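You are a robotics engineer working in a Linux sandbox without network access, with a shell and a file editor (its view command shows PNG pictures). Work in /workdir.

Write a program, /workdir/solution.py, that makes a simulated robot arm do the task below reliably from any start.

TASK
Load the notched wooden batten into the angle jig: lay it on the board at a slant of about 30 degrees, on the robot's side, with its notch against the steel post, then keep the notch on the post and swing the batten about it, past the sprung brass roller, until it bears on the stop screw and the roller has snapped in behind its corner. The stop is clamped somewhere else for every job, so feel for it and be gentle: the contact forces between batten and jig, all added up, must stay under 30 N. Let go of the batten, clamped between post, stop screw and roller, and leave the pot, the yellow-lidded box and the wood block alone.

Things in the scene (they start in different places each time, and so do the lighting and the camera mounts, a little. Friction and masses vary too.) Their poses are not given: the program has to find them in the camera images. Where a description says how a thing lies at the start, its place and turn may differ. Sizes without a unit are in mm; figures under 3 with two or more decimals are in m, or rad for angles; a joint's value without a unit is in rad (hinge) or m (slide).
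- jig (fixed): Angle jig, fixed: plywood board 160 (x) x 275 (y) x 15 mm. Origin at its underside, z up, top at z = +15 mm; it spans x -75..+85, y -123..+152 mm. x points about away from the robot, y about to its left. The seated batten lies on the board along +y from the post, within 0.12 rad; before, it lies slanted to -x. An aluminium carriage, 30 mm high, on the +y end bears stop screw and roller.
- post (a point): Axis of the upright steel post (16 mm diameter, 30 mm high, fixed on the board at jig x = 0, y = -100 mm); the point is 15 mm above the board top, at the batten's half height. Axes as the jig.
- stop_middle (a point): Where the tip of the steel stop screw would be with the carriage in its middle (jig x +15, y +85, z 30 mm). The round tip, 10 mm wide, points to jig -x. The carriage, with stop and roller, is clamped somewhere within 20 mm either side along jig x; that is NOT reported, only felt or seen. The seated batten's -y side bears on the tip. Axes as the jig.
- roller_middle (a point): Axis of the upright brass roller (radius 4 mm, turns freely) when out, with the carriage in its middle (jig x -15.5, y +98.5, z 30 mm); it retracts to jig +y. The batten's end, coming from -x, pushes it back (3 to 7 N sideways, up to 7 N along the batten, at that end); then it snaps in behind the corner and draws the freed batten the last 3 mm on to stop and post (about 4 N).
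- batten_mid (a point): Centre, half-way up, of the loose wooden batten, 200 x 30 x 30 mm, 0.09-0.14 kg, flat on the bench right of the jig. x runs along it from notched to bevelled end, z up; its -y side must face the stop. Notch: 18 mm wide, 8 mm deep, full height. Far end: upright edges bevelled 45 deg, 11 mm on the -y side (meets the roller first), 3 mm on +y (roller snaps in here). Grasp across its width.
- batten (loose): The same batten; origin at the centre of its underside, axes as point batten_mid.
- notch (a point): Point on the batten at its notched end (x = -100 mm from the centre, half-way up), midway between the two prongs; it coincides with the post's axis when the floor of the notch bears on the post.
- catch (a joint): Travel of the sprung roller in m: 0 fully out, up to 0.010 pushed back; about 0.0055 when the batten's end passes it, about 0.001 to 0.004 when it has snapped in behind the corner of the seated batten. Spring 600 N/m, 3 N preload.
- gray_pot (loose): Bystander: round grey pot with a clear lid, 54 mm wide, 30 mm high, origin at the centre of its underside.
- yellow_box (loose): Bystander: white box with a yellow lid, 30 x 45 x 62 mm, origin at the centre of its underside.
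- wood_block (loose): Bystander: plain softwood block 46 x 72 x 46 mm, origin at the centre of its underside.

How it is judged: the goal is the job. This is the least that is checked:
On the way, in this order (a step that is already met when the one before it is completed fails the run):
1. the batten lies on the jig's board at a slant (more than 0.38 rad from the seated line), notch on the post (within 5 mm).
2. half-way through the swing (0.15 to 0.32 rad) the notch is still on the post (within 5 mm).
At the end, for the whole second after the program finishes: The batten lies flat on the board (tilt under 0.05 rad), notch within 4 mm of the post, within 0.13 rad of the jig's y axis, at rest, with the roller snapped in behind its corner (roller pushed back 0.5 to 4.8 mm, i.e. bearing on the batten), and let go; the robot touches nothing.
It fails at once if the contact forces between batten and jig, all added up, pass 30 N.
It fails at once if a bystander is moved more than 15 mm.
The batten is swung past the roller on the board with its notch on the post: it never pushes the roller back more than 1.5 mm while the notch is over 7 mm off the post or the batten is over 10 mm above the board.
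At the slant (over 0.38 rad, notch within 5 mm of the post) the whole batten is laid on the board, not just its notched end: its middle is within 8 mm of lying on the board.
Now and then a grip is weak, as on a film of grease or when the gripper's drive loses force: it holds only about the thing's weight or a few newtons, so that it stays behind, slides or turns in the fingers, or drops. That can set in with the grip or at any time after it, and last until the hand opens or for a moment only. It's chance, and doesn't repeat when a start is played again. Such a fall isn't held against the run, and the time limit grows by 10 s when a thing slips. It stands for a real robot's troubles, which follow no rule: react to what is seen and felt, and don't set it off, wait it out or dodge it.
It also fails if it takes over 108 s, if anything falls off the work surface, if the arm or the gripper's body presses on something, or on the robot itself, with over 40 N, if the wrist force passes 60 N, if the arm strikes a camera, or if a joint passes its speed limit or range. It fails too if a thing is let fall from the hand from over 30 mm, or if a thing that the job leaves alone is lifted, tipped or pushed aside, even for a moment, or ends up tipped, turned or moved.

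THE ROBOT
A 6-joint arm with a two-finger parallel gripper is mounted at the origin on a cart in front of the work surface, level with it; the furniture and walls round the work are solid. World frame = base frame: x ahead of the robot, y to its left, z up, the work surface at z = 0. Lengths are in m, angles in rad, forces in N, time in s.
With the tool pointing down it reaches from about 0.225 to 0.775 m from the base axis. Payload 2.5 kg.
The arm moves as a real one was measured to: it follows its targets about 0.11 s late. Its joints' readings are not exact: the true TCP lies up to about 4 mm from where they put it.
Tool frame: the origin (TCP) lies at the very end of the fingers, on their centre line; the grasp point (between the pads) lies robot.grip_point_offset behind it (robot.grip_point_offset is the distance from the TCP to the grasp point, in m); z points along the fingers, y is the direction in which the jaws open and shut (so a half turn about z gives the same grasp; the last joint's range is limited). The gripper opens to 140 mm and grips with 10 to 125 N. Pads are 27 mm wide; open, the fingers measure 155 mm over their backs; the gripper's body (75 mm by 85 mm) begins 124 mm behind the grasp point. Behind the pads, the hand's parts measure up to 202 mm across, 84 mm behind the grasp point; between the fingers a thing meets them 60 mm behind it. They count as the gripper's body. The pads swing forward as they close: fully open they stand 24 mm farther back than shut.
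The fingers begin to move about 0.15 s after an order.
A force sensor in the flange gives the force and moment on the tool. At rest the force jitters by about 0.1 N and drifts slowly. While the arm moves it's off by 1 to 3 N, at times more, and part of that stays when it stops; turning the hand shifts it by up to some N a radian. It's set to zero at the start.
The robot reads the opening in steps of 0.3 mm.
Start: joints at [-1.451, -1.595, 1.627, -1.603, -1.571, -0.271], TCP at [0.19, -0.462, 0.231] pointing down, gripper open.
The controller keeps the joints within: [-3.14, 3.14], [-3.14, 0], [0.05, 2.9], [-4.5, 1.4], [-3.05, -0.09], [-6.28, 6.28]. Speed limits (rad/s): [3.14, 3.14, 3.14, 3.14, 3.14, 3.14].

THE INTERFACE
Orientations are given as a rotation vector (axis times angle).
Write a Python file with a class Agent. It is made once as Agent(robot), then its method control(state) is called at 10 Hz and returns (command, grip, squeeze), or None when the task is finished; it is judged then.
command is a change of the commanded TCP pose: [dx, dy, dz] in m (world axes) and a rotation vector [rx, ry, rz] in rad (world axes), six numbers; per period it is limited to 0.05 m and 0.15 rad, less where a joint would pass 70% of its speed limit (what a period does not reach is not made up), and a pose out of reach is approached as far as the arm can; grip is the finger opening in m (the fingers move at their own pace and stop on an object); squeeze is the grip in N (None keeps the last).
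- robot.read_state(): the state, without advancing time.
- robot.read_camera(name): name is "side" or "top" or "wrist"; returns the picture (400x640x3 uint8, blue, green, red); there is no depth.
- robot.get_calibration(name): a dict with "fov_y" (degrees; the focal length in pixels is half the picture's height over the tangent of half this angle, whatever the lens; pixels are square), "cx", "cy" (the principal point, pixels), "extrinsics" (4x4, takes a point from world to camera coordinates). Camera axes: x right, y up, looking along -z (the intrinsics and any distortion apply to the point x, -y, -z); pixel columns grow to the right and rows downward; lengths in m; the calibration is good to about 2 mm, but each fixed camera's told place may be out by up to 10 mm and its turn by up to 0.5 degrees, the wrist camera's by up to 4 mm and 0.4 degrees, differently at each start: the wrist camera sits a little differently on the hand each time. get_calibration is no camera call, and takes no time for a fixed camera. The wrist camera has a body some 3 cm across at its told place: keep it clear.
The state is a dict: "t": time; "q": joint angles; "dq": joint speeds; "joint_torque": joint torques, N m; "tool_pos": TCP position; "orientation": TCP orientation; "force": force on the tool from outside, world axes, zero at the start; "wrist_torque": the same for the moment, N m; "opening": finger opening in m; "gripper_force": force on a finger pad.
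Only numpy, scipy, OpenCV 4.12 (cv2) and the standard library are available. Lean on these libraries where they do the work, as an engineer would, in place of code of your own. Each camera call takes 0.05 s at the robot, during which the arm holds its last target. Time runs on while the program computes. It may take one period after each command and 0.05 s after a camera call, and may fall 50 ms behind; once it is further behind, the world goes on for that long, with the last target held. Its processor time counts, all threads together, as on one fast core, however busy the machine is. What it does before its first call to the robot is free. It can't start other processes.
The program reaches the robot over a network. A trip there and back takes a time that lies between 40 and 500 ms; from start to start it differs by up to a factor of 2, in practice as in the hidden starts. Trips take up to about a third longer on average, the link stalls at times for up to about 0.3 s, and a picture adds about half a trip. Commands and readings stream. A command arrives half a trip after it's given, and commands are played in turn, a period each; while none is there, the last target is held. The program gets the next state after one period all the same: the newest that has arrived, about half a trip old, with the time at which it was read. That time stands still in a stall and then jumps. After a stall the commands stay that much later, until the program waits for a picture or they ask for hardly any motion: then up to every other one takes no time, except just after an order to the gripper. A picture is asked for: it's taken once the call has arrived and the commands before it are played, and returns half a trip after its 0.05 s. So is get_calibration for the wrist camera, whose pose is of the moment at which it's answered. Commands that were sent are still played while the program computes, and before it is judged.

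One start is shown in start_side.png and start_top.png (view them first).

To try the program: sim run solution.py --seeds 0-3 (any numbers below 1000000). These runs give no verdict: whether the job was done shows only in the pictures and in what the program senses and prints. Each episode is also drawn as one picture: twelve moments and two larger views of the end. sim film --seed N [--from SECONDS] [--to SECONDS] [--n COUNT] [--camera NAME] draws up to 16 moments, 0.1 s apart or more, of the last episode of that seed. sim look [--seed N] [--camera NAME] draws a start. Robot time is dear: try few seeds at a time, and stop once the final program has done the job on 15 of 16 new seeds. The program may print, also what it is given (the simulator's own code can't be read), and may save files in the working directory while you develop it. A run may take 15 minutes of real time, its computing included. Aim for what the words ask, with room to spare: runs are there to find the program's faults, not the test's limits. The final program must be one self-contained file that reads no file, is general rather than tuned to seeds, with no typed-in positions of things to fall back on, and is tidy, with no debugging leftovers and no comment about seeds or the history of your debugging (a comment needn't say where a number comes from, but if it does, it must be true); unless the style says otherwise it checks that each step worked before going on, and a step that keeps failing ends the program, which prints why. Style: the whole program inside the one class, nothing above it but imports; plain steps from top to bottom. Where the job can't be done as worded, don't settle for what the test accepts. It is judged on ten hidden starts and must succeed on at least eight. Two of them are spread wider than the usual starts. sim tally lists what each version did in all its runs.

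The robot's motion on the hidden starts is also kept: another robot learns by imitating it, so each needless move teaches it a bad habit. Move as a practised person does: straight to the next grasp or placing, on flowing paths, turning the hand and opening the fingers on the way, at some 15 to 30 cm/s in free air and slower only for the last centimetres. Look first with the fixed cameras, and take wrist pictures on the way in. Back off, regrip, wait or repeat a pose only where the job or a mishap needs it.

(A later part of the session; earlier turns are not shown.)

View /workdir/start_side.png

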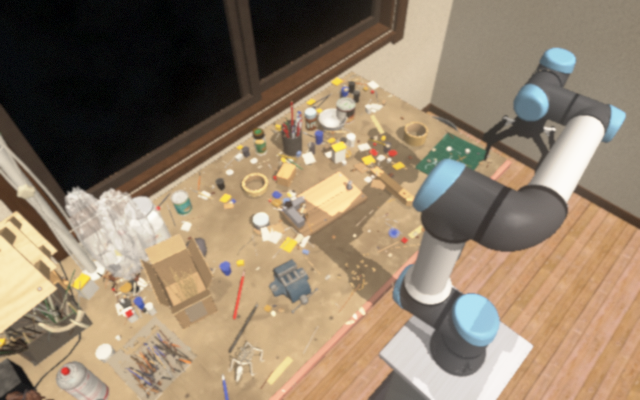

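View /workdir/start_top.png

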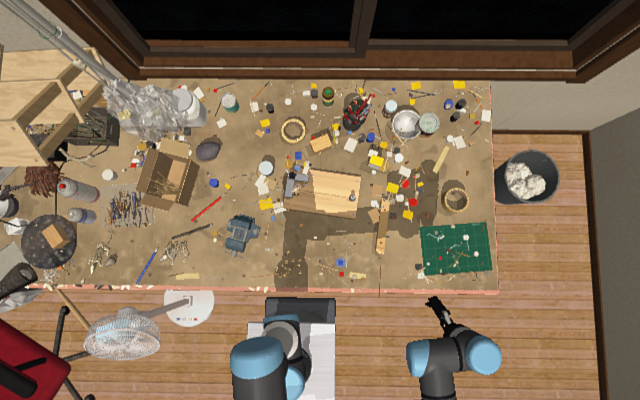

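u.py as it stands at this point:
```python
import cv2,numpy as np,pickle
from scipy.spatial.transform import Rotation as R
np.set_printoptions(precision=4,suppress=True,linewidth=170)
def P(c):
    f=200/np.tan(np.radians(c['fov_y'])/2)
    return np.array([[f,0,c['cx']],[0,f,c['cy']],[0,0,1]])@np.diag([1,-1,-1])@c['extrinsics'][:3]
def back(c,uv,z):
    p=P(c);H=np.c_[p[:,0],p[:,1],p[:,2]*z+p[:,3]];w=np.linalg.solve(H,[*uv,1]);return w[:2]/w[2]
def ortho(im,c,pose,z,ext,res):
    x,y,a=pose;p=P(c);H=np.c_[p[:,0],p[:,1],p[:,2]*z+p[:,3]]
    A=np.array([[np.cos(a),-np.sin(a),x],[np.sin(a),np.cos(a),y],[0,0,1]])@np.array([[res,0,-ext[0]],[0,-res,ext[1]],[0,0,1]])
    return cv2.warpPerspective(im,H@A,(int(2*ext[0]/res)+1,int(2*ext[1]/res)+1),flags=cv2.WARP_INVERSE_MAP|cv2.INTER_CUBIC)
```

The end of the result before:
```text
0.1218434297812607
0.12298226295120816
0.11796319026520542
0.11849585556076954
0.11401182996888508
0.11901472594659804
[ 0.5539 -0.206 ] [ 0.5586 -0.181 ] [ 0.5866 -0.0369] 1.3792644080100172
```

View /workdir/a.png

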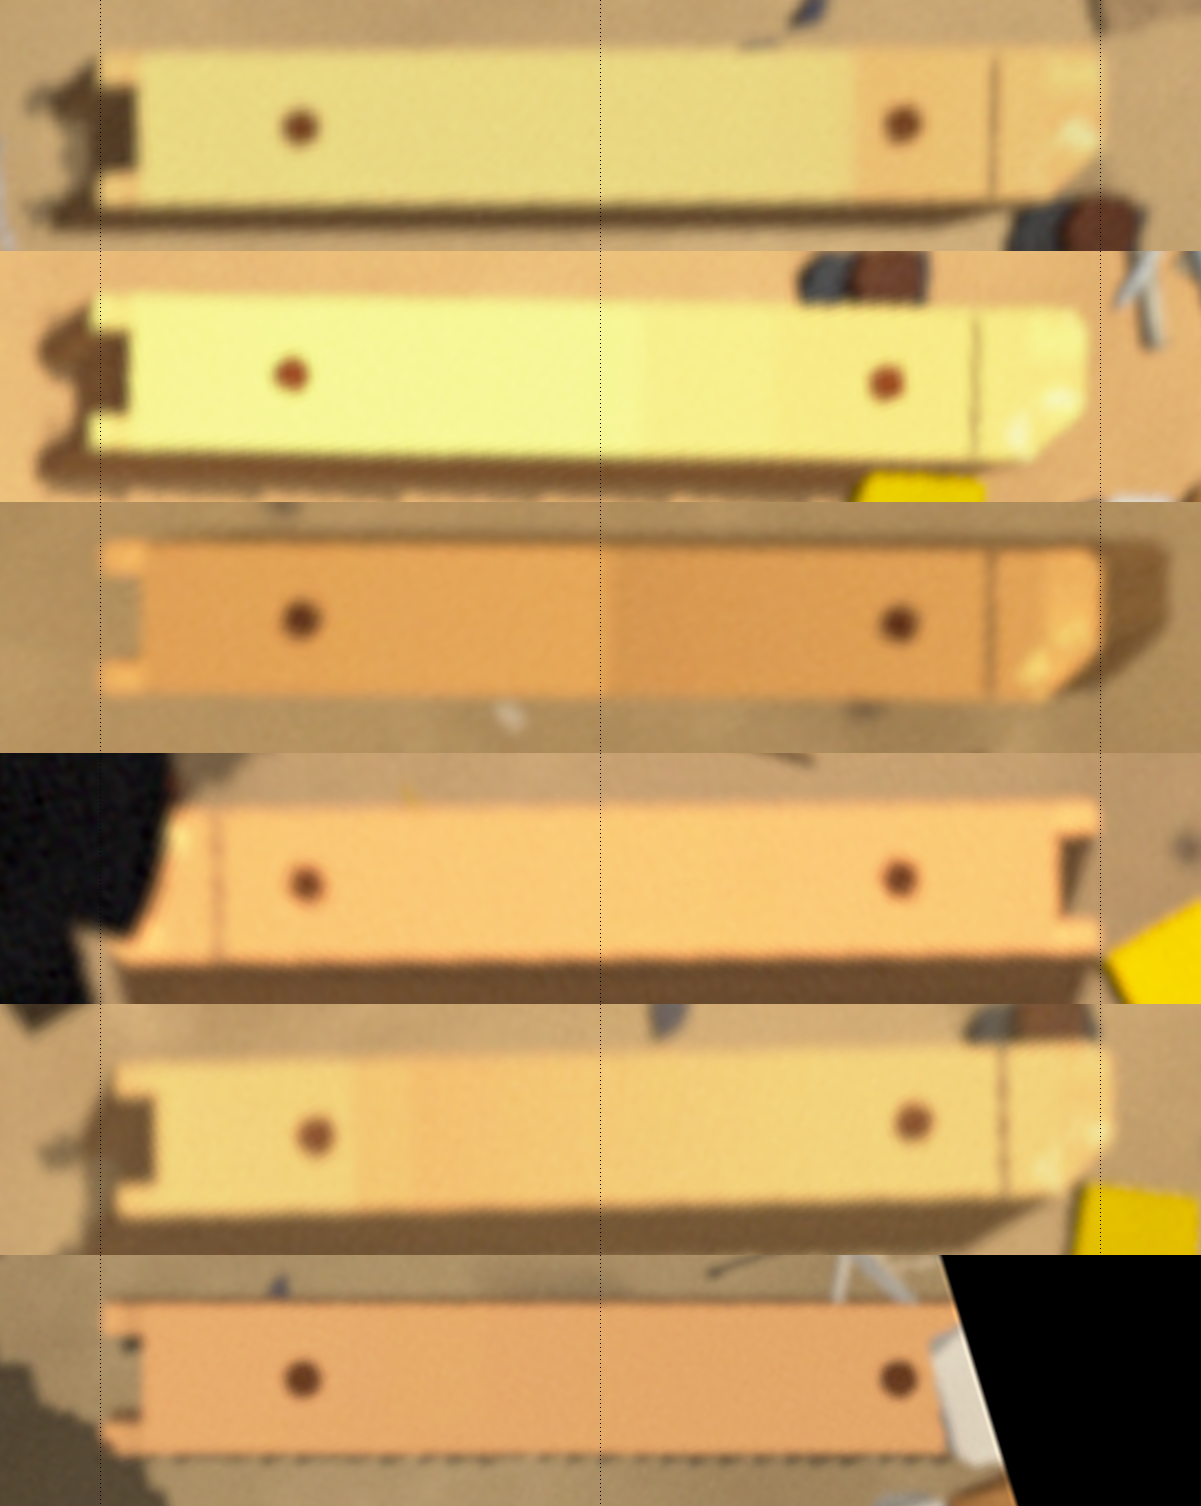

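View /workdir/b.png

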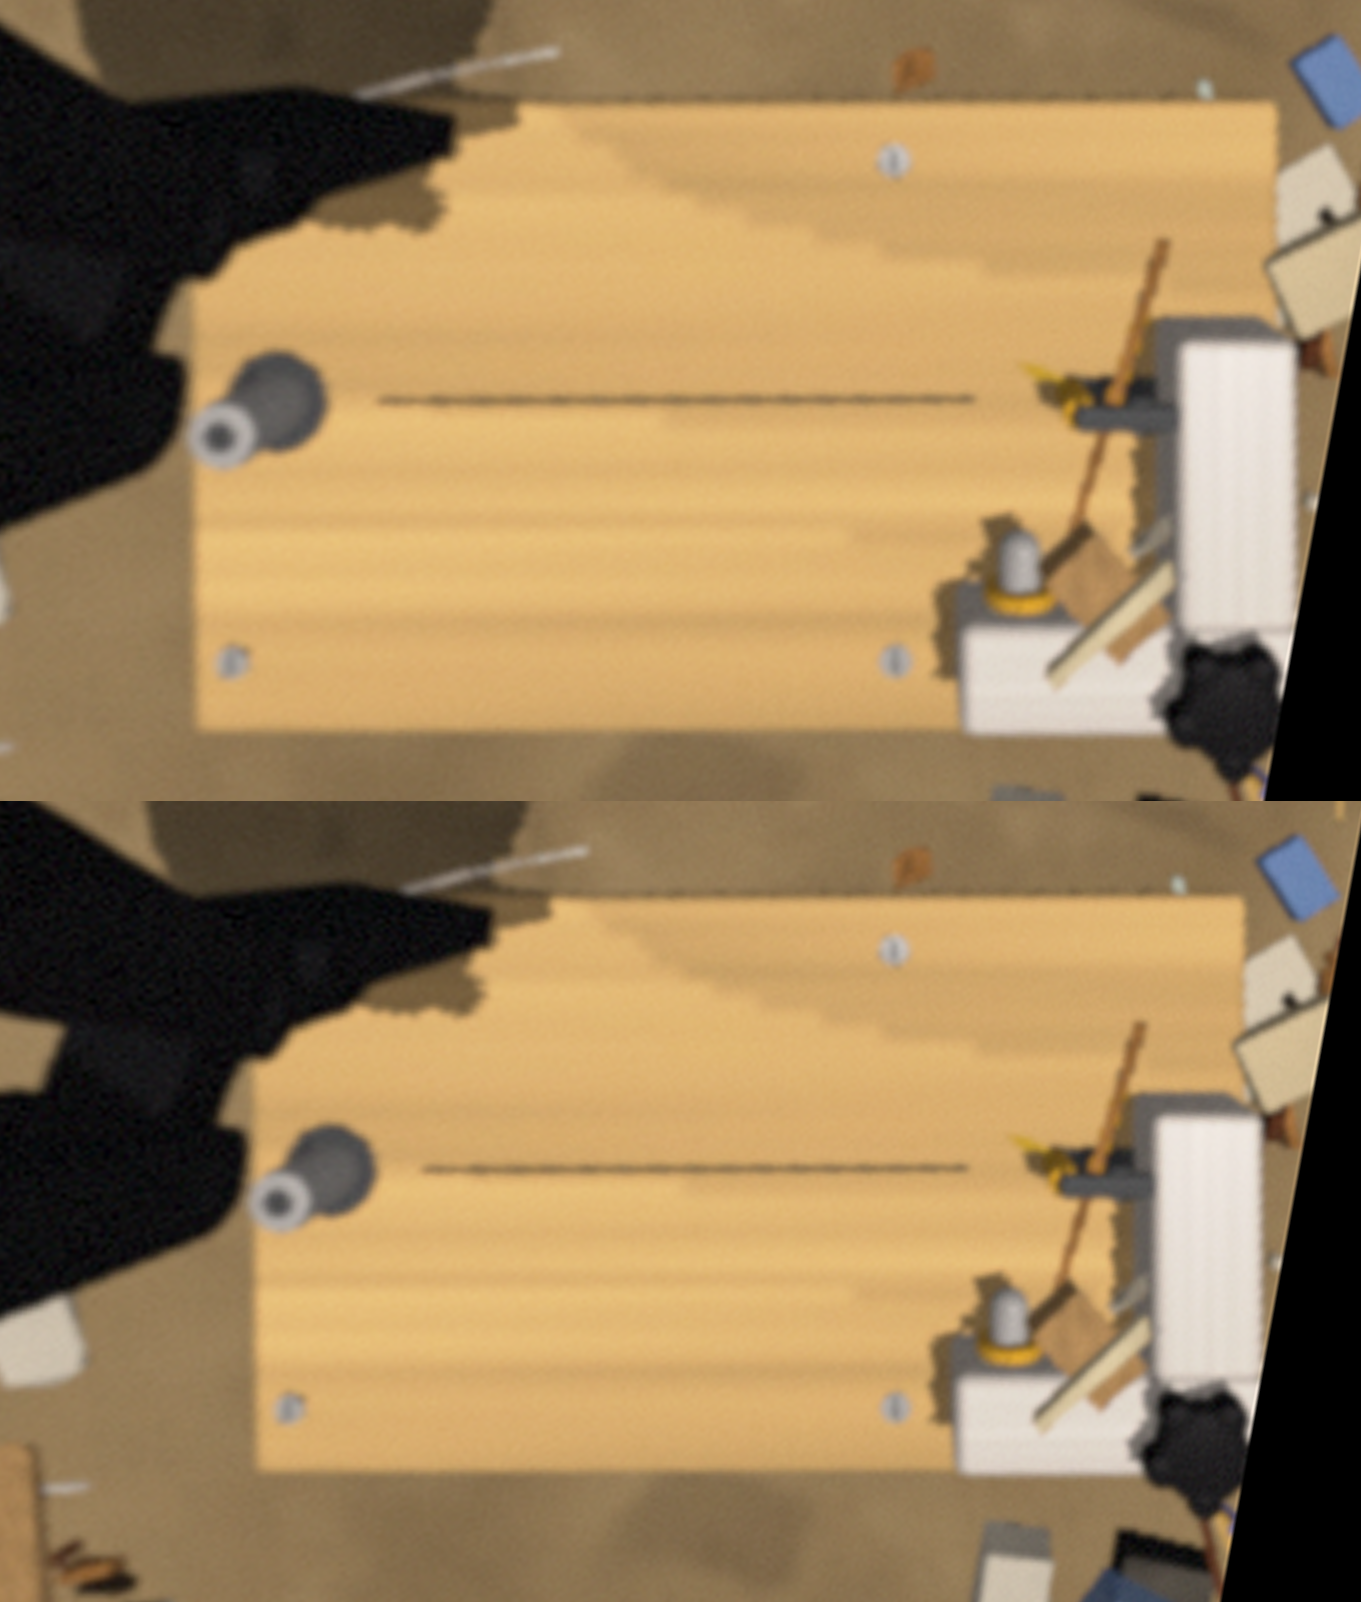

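```bash
cd /workdir; python3 -c "
from u import *
o=[]
for s in range(12):
  d=pickle.load(open(f'd/start{s}.pk','rb'));im,c=d['wrist']
  im=cv2.resize(np.hstack([im[210:280,170:210],im[210:280,390:430]]),None,fx=5,fy=5,interpolation=cv2.INTER_NEAREST);o.append(im)
cv2.imwrite('a.png',np.vstack([np.hstack(o[i:i+4]) for i in (0,4,8)]))
st=d['st'];Rm=R.from_rotvec(st['orientation']).as_matrix()
for y in (-.07,.07):
 for x in (.0135,-.0135):
  u=P(c)@np.r_[st['tool_pos']+Rm@[x,y,-.024],1];print(u[:2]/u[2])
"
```

View /workdir/a.png

```text
[193.0246 219.3839]
[196.6979 256.8618]
[401.4288 219.1455]
[399.1847 256.5986]
```

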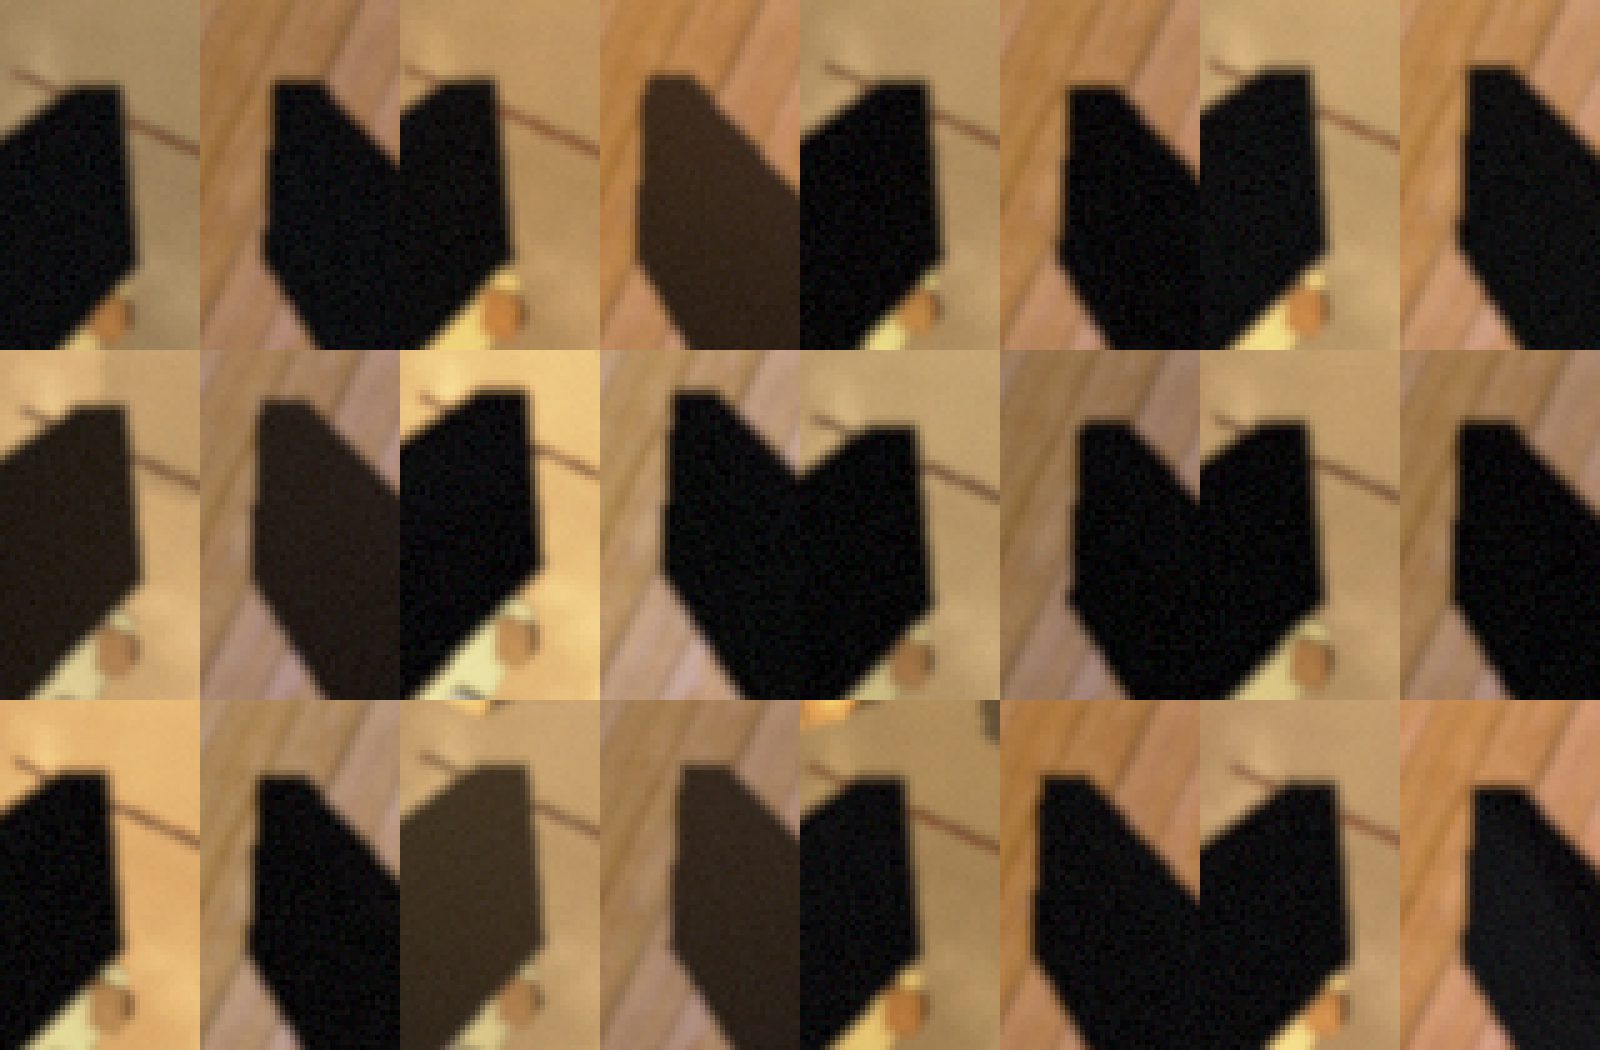

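```bash
cd /workdir; cat > t1.py <<'E'
from u import *
from scipy.optimize import minimize
from scipy.ndimage import map_coordinates
res=[]
for s in range(12):
  d=pickle.load(open(f'd/start{s}.pk','rb'));im,c=d['wrist'];st=d['st']
  T=np.eye(4);T[:3,:3]=R.from_rotvec(st['orientation']).as_matrix();T[:3,3]=st['tool_pos']
  Pm=P(c)@T; g=im.astype(np.float32).mean(2)
  def sc(p,e):
    w=p[4]; I=[];N=[]
    for sg in (-1,1):
      for t in np.linspace(0,1,8):
        I+=[[w,sg*(.0712+.003*t),-.024],[.01*(2*t-1),sg*.07,-.024],[-w,sg*.07,-.028-.016*t]]
        N+=[[1,0,0],[0,-sg,0],[-.5,-sg*.86,0]]
    I=np.array(I);N=np.array(N)
    def S(X):
      X=R.from_euler('z',p[3]*10).apply(X)+p[:3];u=X@Pm[:,:3].T+Pm[:,3];return map_coordinates(g,[u[:,1]/u[:,2],u[:,0]/u[:,2]],order=1)
    return -(S(I+e*N)-S(I-e*N)).mean()
  p=np.array([0,0,0,0,.0135])
  for e in (.004,.0015,.0006):
    p=minimize(sc,p,args=(e,),method='Nelder-Mead',options=dict(initial_simplex=np.vstack([p,p+np.eye(5)*e/2]),xatol=1e-5,fatol=.01)).x
  print(p*1000);res.append(p*1000)
print(np.mean(res,0),np.std(res,0))
E
python3 t1.py
```

```text
[-3.1437  1.315  -3.3942 -0.3209 12.7286]
[-2.5872 -2.4067 -2.434  -0.1154 12.7653]
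[-3.7574  1.2263 -1.4008  0.5972 12.7101]
[-0.756   0.3702 -3.838  -0.0026 12.8335]
[-0.3044  0.4068  1.2141 -0.364  12.6717]
[ 2.1601  1.4799 -0.6657  0.4656 12.7676]
[-1.1417  1.5148 -5.2478 -0.3475 12.7203]
[-1.3898 -0.4147 -3.2103  0.119  12.6769]
[-1.9126 -0.6447 -2.9838  0.6465 12.7417]
[-0.8275  2.2538 -2.5768  0.2937 12.7347]
[-3.1578 -2.262  -0.1179 -0.0222 12.6657]
[-4.0977  2.0432 -0.4202  0.4692 12.6407]
[-1.743   0.4068 -2.0896  0.1182 12.7214] [1.681  1.494  1.7615 0.3552 0.0512]
```

```bash
cd /workdir; cat > percep.txt <<'E'
    # ------------------------------------------------------------------ pictures

    @staticmethod
    def projection(calibration):
        """3x4 matrix from world points to pixels."""
        f = 200 / np.tan(np.radians(calibration["fov_y"]) / 2)
        k = np.array([[f, 0, calibration["cx"]], [0, f, calibration["cy"]], [0, 0, 1]])
        return k @ np.diag([1, -1, -1]) @ np.asarray(calibration["extrinsics"])[:3]

    @staticmethod
    def tool_frame(state):
        frame = np.eye(4)
        frame[:3, :3] = Rotation.from_rotvec(state["orientation"]).as_matrix()
        frame[:3, 3] = state["tool_pos"]
        return frame

    def calibrate_wrist(self, image, calibration, state):
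        """Projection from the tool frame, corrected by fitting the open pads' outline."""
        told = self.projection(calibration) @ self.tool_frame(state)
        grey = image.mean(axis=2)
        w, y, z = 0.0127, 0.070, -0.024
        edge, normal = [], []
        for s, t in itertools.product((-1, 1), np.linspace(0, 1, 8)):
            edge += [[w, s * (y + 0.0012 + 0.003 * t), z], [0.02 * t - 0.01, s * y, z],
                     [-w, s * y, z - 0.004 - 0.016 * t]]
            normal += [[1, 0, 0], [0, -s, 0], [-0.5, -0.86 * s, 0]]
        edge, normal = np.array(edge), np.array(normal)

        def corrected(p):
            shift = np.eye(4)
            shift[:3, :3] = Rotation.from_euler("z", 10 * p[3]).as_matrix()
            shift[:3, 3] = p[:3]
            return told @ shift

        def cost(p, reach):
            points = np.vstack([edge - reach * normal, edge + reach * normal])
            u = np.c_[points, np.ones(len(points))] @ corrected(p).T
            inner, outer = np.split(ndimage.map_coordinates(grey, (u[:, 1::-1] / u[:, 2:]).T, order=1), 2)
            return (inner - outer).mean()

        p = np.zeros(4)
        for reach in (0.004, 0.0015, 0.0006):
            p = self.polish(lambda q: cost(q, reach), p, np.full(4, reach / 2))
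        return corrected(p) if np.abs(p[:3]).max() < 0.010 else told

    @staticmethod
    def polish(cost, start, steps):
        """Local minimum of cost, found in units of the given steps."""
        n = len(start)
        options = dict(initial_simplex=np.vstack([np.zeros(n), np.eye(n)]), xatol=0.04, fatol=np.inf)
        return start + steps * minimize(lambda u: cost(start + steps * u), np.zeros(n),
                                        method="Nelder-Mead", options=options).x

    @staticmethod
    def make_view(image, projection, has_fingers=False):
        """Picture as log brightness and two log colour ratios; the black fingers are blanked."""
        mix = np.array([[1 / 3, 1 / 3, 1 / 3], [0, -2.5, 2.5], [-1.5, 1.5, 0]], np.float32)
        colour = cv2.transform(np.log(cv2.GaussianBlur(image.astype(np.float32), (3, 3), 0.5) + 12), mix)
        if has_fingers:
            dark = cv2.morphologyEx((image.max(axis=2) < 38).astype(np.uint8), cv2.MORPH_OPEN, np.ones((13, 13)))
            colour[cv2.dilate(dark, np.ones((7, 7))) > 0] = np.nan
        return dict(image=image, colour=colour, projection=projection)

    @staticmethod
    def plane(view, z):
        """Homography from world x, y at height z to pixels."""
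        return view["projection"] @ np.array([[1, 0, 0], [0, 1, 0], [0, 0, z], [0, 0, 1]])

    @staticmethod
    def place(pose, points):
        """World x, y of points given in the frame(s) pose = (x, y, yaw)."""
        pose, points = np.asarray(pose)[..., None, :], np.atleast_2d(points)
        c, s = np.cos(pose[..., 2]), np.sin(pose[..., 2])
        return np.stack([pose[..., 0] + c * points[:, 0] - s * points[:, 1],
                         pose[..., 1] + s * points[:, 0] + c * points[:, 1]], axis=-1)

    def sample(self, view, z, poses, *groups):
        """Colours (pose, point, channel) of each group of model points; NaN where unseen."""
        world = self.place(np.atleast_2d(poses), np.vstack(groups)).astype(np.float32)
        pixels = cv2.perspectiveTransform(world, self.plane(view, z))
        colours = cv2.remap(view["colour"], pixels, None, cv2.INTER_LINEAR, borderValue=(np.nan,) * 3)
        return np.split(colours, np.cumsum([len(g) for g in groups])[:-1], axis=1)

    @staticmethod
    def contrast(a, b, half=0.25):
        """Colour difference, squashed into 0..1; 0 where unseen."""
        d = np.nan_to_num(np.sqrt(np.einsum("...i,...i", a - b, a - b)))
        return d / (d + half)

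    @staticmethod
    def outline(corners, spacing, reach):
        """Pairs of points just inside and outside an anticlockwise polygon."""
        inner, outer = [], []
        corners = np.array(corners)
        for a, b in zip(corners, np.roll(corners, -1, axis=0)):
            length = np.linalg.norm(b - a)
            n = max(1, round(length / spacing))
            on = a + np.outer((np.arange(n) + 0.5) / n, b - a)
            out = reach * np.array([b[1] - a[1], a[0] - b[0]]) / length
            inner.append(on - out)
            outer.append(on + out)
        return np.vstack(inner), np.vstack(outer)

    @staticmethod
    def ring(centre, radius, n):
        a = 2 * np.pi * np.arange(n) / n
        return np.asarray(centre) + radius * np.c_[np.cos(a), np.sin(a)]

    def rectify(self, image, view, z, pose, half_size, cell):
        """Square plan view about pose; also the map from its pixels to the world."""
        n = round(half_size / cell)
        to_world = cv2.getAffineTransform(np.float32([[n, n], [n + 1 / cell, n], [n, n + 1 / cell]]),
                                          np.float32(self.place(pose, [[0, 0], [1, 0], [0, 1]])))
        plan = cv2.warpPerspective(image, self.plane(view, z) @ np.vstack([to_world, [0, 0, 1]]),
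                                   (2 * n + 1,) * 2, flags=cv2.WARP_INVERSE_MAP | cv2.INTER_LINEAR)
        return plan, to_world

    def dark_spots(self, view, z, centre, half_size, size, count):
        """World x, y of the most marked dark spots of about the given size."""
        plan, to_world = self.rectify(view["image"][..., 1], view, z, [*centre, 0], half_size, size / 4)
        plan = np.log(plan.astype(np.float32) + 12)
        spot = cv2.GaussianBlur(cv2.morphologyEx(plan, cv2.MORPH_BLACKHAT, np.ones((9, 9))), (0, 0), 1)
        rows, cols = np.nonzero((spot == cv2.dilate(spot, np.ones((5, 5)))) & (spot > 0.06))
        around = cv2.dilate(plan, np.ones((5, 5)))
        best = np.argsort(-(np.minimum(spot, 0.25) + 0.5 * around)[rows, cols])[:count]
        return np.c_[cols[best], rows[best], np.ones(len(best))] @ to_world.T

    def batten_scorer(self, view, z, reach, spacing):
        """Function that rates batten poses by outline, even colour and the two dark holes."""
        inner, outer = self.outline(self.BATTEN_OUTLINE, spacing, reach)
        xs = np.array([-0.085, -0.072, -0.045, -0.02, 0, 0.02, 0.045, 0.07, 0.087])
        face = np.c_[xs, 0.007 * (-1) ** np.arange(len(xs))]
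        holes = np.vstack([self.ring([x, 0], 0.002, 4) for x in (-self.HOLE, self.HOLE)])
        rims = np.vstack([self.ring([x, 0], 0.0045 + reach, 4) for x in (-self.HOLE, self.HOLE)])

        def score(poses):
            a, b, f, hole, rim = self.sample(view, z, poses, inner, outer, face, holes, rims)
            darker = np.clip(np.nan_to_num(rim[..., 0] - hole[..., 0]), -0.1, None).reshape(-1, 2, 4)
            darker = (darker / (np.abs(darker) + 0.3))
            return (self.contrast(a, b).mean(axis=1) - self.contrast(f[:, 1:], f[:, :-1]).mean(axis=1)
                    + 0.25 * (darker.mean(axis=2) + darker.min(axis=2)).sum(axis=1))
        return score

    def find_batten(self, view, z, centre, half_size, reach, yaw=None):
        """Best batten pose (either way round) near centre, and its score."""
        spots = self.dark_spots(view, z, centre, half_size + self.HOLE, 0.007, 250)
        yaws = np.arange(0, 2 * np.pi, 0.06)
        if yaw is not None:
            yaws = yaws[np.abs(np.sin(yaws - yaw)) < 0.25]
        poses = np.array([[x, y, a] for (x, y), a in itertools.product(spots, yaws)]).reshape(-1, 3)
        poses[:, :2] = self.place(poses, [self.HOLE, 0])[:, 0]
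        poses = poses[np.abs(poses[:, :2] - centre).max(axis=1) < half_size]
        if not len(poses):
            return None, 0
        rough = self.batten_scorer(view, z, 0.005, 0.03)
        fine = self.batten_scorer(view, z, reach, 0.006)
        medium = self.batten_scorer(view, z, 0.0035, 0.012)
        poses = poses[np.argsort(-rough(poses))[:60]]
        nudges = np.array(list(itertools.product((-0.0015, 0, 0.0015), (-0.0015, 0, 0.0015), (-0.02, 0, 0.02))))
        poses = (poses[:, None] + nudges).reshape(-1, 3)
        pose = poses[np.argmax(medium(poses))]
        pose = self.polish(lambda p: -fine(p)[0], pose, np.array([0.001, 0.001, 0.01]))
        return pose, fine(pose)[0]

    def notch_evidence(self, view, z, pose):
        """Positive if the notch is at the pose's -x end, negative if at the other."""
        gap = np.array([[-0.0965, -0.004], [-0.0965, 0], [-0.0965, 0.004], [0.0985, -0.0125], [0.099, -0.011]])
        wood = np.c_[0.086 * np.sign(gap[:, 0]), 0.6 * gap[:, 1]]
        line = np.c_[np.full(5, 0.0785), np.linspace(-0.009, 0.009, 5)]
        g, w, on, before, after = self.sample(view, z, [pose, pose + [0, 0, np.pi]],
                                              gap, wood, line, line - [0.005, 0], line + [0.005, 0])
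        pencil = np.nan_to_num(np.median(np.minimum(before, after)[..., 0] - on[..., 0], axis=1))
        votes = self.contrast(g, w, 0.15).mean(axis=1) + 3 * np.clip(pencil, 0, 0.1)
        return votes[0] - votes[1]

    def find_jig(self, view):
        """Jig pose and its score, from the post (a dark spot) and the board's outline."""
        spots = self.dark_spots(view, self.POST_TOP - 0.015, self.BENCH_CENTRE, self.BENCH_HALF, 0.022, 80)
        poses = np.array([[x, y, a] for (x, y), a in itertools.product(spots, np.arange(-0.9, 0.9, 0.04))])
        poses[:, :2] = self.place(poses, -self.POST)[:, 0]
        face = np.array([[x, y] for y in (-0.07, -0.03, 0.01) for x in (-0.06, -0.03, 0.03, 0.07)])

        def scorer(reach):
            inner, outer = self.outline(self.BOARD_OUTLINE, 0.015, reach)

            def score(poses):
                a, b, f = self.sample(view, self.BOARD_TOP, poses, inner, outer, face)
                wood = np.median(f, axis=1, keepdims=True)
                return (self.contrast(a, b) * (1 - self.contrast(a, wood, 0.4))).mean(axis=1) \
                    - 0.5 * self.contrast(f, wood).mean(axis=1)
            return score

        pose = poses[np.argmax(scorer(0.008)(poses))]
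        for reach in (0.006, 0.003):
            score = scorer(reach)
            pose = self.polish(lambda p: -score(p)[0], pose, np.array([0.002, 0.002, 0.015]))
        return pose, score(pose)[0]

    def find_knob(self, view, jig):
        """Jig x of the carriage's black clamping knob, and how much darker than the board it is."""
        poses = np.array([[*self.place(jig, [x, 0.135])[0], jig[2]] for x in np.arange(0.0, 0.1, 0.0005)])
        disc = np.vstack([self.ring([0, 0], r, 12) for r in (0.004, 0.009, 0.013)])
        dark = self.sample(view, 0.055, poses, disc)[0][..., 0].mean(axis=1)
        return 0.0005 * np.argmin(dark), np.median(dark) - dark.min()

    def find_post(self, view, near, half_size):
        """World x, y of the post's top, a pale steel ring, and how well it matches."""
        cell = 0.0004
        plan, to_world = self.rectify(view["image"][..., 0], view, self.POST_TOP, [*near, 0], half_size + 0.01, cell)
        radius = cell * np.hypot(*np.mgrid[-24:25, -24:25])
        pattern = cv2.GaussianBlur(np.float32((radius > 0.0036) & (radius < 0.008)), (0, 0), 2)
        match = cv2.matchTemplate(plan.astype(np.float32), pattern, cv2.TM_CCOEFF_NORMED)
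        _, best, _, (col, row) = cv2.minMaxLoc(match)
        rows, cols = np.nonzero(match > best - 0.04)
        close = np.hypot(rows - row, cols - col) < 5
        weights = match[rows, cols][close] - (best - 0.04)
        peak = np.average(np.c_[cols, rows][close], axis=0, weights=weights)
        return to_world @ [*(peak + 24), 1], best
E
cat > head.txt <<'E'
import itertools

import cv2
import numpy as np
from scipy import ndimage
from scipy.optimize import minimize
from scipy.spatial.transform import Rotation


class Agent:
    BATTEN_OUTLINE = [(-0.1, -0.015), (0.089, -0.015), (0.1, -0.004), (0.1, 0.012), (0.097, 0.015),
                      (-0.1, 0.015), (-0.1, 0.009), (-0.092, 0.009), (-0.092, -0.009), (-0.1, -0.009)]
    BOARD_OUTLINE = [(-0.075, -0.123), (0.085, -0.123), (0.085, 0.152), (-0.075, 0.152)]
    HOLE = 0.060
    POST = np.array([0, -0.100])
    BOARD_TOP, POST_TOP = 0.015, 0.045
    BENCH_CENTRE, BENCH_HALF = np.array([0.52, -0.15]), 0.36
E
cat head.txt percep.txt > pv.py
cat > t2.py <<'E'
from u import *
import time,sys,glob
from pv import Agent
A=Agent();o=[]
def draw(im,view,z,pose,poly,k):
    w=A.place(pose,poly);u=cv2.perspectiveTransform(w[None],A.plane(view,z))[0]
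    cv2.polylines(im,[np.int32((u+.5)*k*16-8)],True,(255,0,0),1,cv2.LINE_AA,4)
for s in range(12):
    d=pickle.load(open(f'd/start{s}.pk','rb'));t=time.process_time()
    top=A.make_view(d['top'][0],P(d['top'][1]))
    jig,js=A.find_jig(top);t1=time.process_time()
    b,bs=A.find_batten(top,.03,A.BENCH_CENTRE,A.BENCH_HALF,.003);t2=time.process_time()
    e=A.notch_evidence(top,.03,b)
    Pw=A.calibrate_wrist(*d['wrist'],d['st']);t3=time.process_time()
    wv=A.make_view(d['wrist'][0],Pw@np.linalg.inv(A.tool_frame(d['st'])),True)
    bw,ws=A.find_batten(wv,.03,b[:2],.03,.0015,b[2])
    if bw is None: bw=b
    if np.cos(bw[2]-b[2])<0: bw[2]+=np.pi
    ew=A.notch_evidence(wv,.03,bw);t4=time.process_time()
    print(s,jig,'%.2f'%js,b,'%.2f e %.2f %.2f'%(bs,e,ew),(bw-b+3)%(2*np.pi)-3,'%.2f'%ws,np.array(A.find_knob(top,jig)),np.diff([t,t1,t2,t3,t4]).round(2))
    if e+ew<0:b[2]+=np.pi
    im=cv2.resize(d['top'][0],None,fx=3,fy=3,interpolation=cv2.INTER_CUBIC)
    draw(im,top,.015,jig,A.BOARD_OUTLINE,3);draw(im,top,.03,b,A.BATTEN_OUTLINE,3)
    o.append(im[420:870,750:1300])
cv2.imwrite('a.png',np.vstack([np.hstack(o[i:i+3]) for i in (0,3,6,9)]))
E
OMP_NUM_THREADS=1 python3 t2.py
```

View /workdir/a.png

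```text
0 [ 0.58   -0.1046 -0.2027] 0.37 [ 0.5352 -0.3663  5.9711] 0.95 e 0.03 0.32 [-0.0039  0.0015  0.0081] 1.00 [0.06   0.5076] [0.06 0.11 0.02 0.02]
1 [ 0.3474 -0.3371  0.0097] 0.26 [ 0.5167 -0.2732  0.5341] 1.07 e 0.49 0.24 [ 0.0046 -0.0125  0.0033] 0.85 [0.0005 0.065 ] [0.03 0.08 0.02 0.02]
2 [ 0.5339 -0.0961 -0.1639] 0.45 [ 0.516  -0.3372  3.3763] 1.00 e 0.47 0.28 [-0.0132 -0.0016  0.0055] 1.05 [0.052  0.6018] [0.03 0.07 0.02 0.02]
3 [ 0.5729 -0.0731  0.032 ] 0.29 [ 0.4868 -0.3167  3.2434] 1.02 e 0.50 0.57 [-0.002   0.0121  0.0067] 1.11 [0.0325 0.3965] [0.04 0.07 0.02 0.02]
4 [ 0.6358 -0.0788 -0.1739] 0.33 [ 0.4799 -0.2407  5.4263] 0.97 e 0.51 0.38 [ 0.0065 -0.0038  0.0088] 0.61 [0.05   0.5107] [0.04 0.07 0.02 0.02]
5 [ 0.6067 -0.0707 -0.1039] 0.39 [ 0.5061 -0.3006  0.6483] 1.03 e 0.41 0.45 [-0.0018 -0.0003  0.0104] 1.03 [0.0285 0.5289] [0.04 0.07 0.02 0.02]
6 [ 0.3544 -0.3562  0.0006] 0.19 [ 0.426  -0.3829  0.2344] 0.92 e 0.32 0.57 [-0.004   0.0067  0.    ] 1.09 [0.     0.0486] [0.04 0.09 0.02 0.02]
7 [ 0.5156 -0.0851 -0.1095] 0.36 [ 0.557  -0.3744  0.7965] 0.92 e 0.23 0.23 [-0.0107  0.0039  0.0009] 0.80 [0.038  0.5032] [0.04 0.07 0.02 0.02]
8 [ 0.5206 -0.0693  0.1087] 0.40 [ 0.4658 -0.4052  0.0633] 1.09 e 0.45 0.54 [-0.0032  0.0064  0.0097] 1.13 [0.062  0.4331] [0.04 0.08 0.02 0.02]
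9 [ 0.4956 -0.1902  0.1006] 0.38 [ 0.4457 -0.379   6.1414] 0.95 e 0.48 0.52 [-0.0121 -0.0035  0.0126] 0.99 [0.055  0.5668] [0.03 0.07 0.02 0.02]
10 [ 0.6774 -0.0364 -0.1517] 0.27 [ 0.4275 -0.3103  3.74  ] 0.88 e 0.31 0.54 [-0.0009 -0.0046  0.0098] 1.05 [0.0455 0.392 ] [0.03 0.07 0.02 0.02]
11 [ 0.3406 -0.3544  0.007 ] 0.25 [ 0.4583 -0.3246  2.3266] 1.06 e 0.53 0.23 [ 0.0061  0.0017 -0.0049] 1.02 [0.0605 0.0988] [0.04 0.07 0.02 0.02]
```

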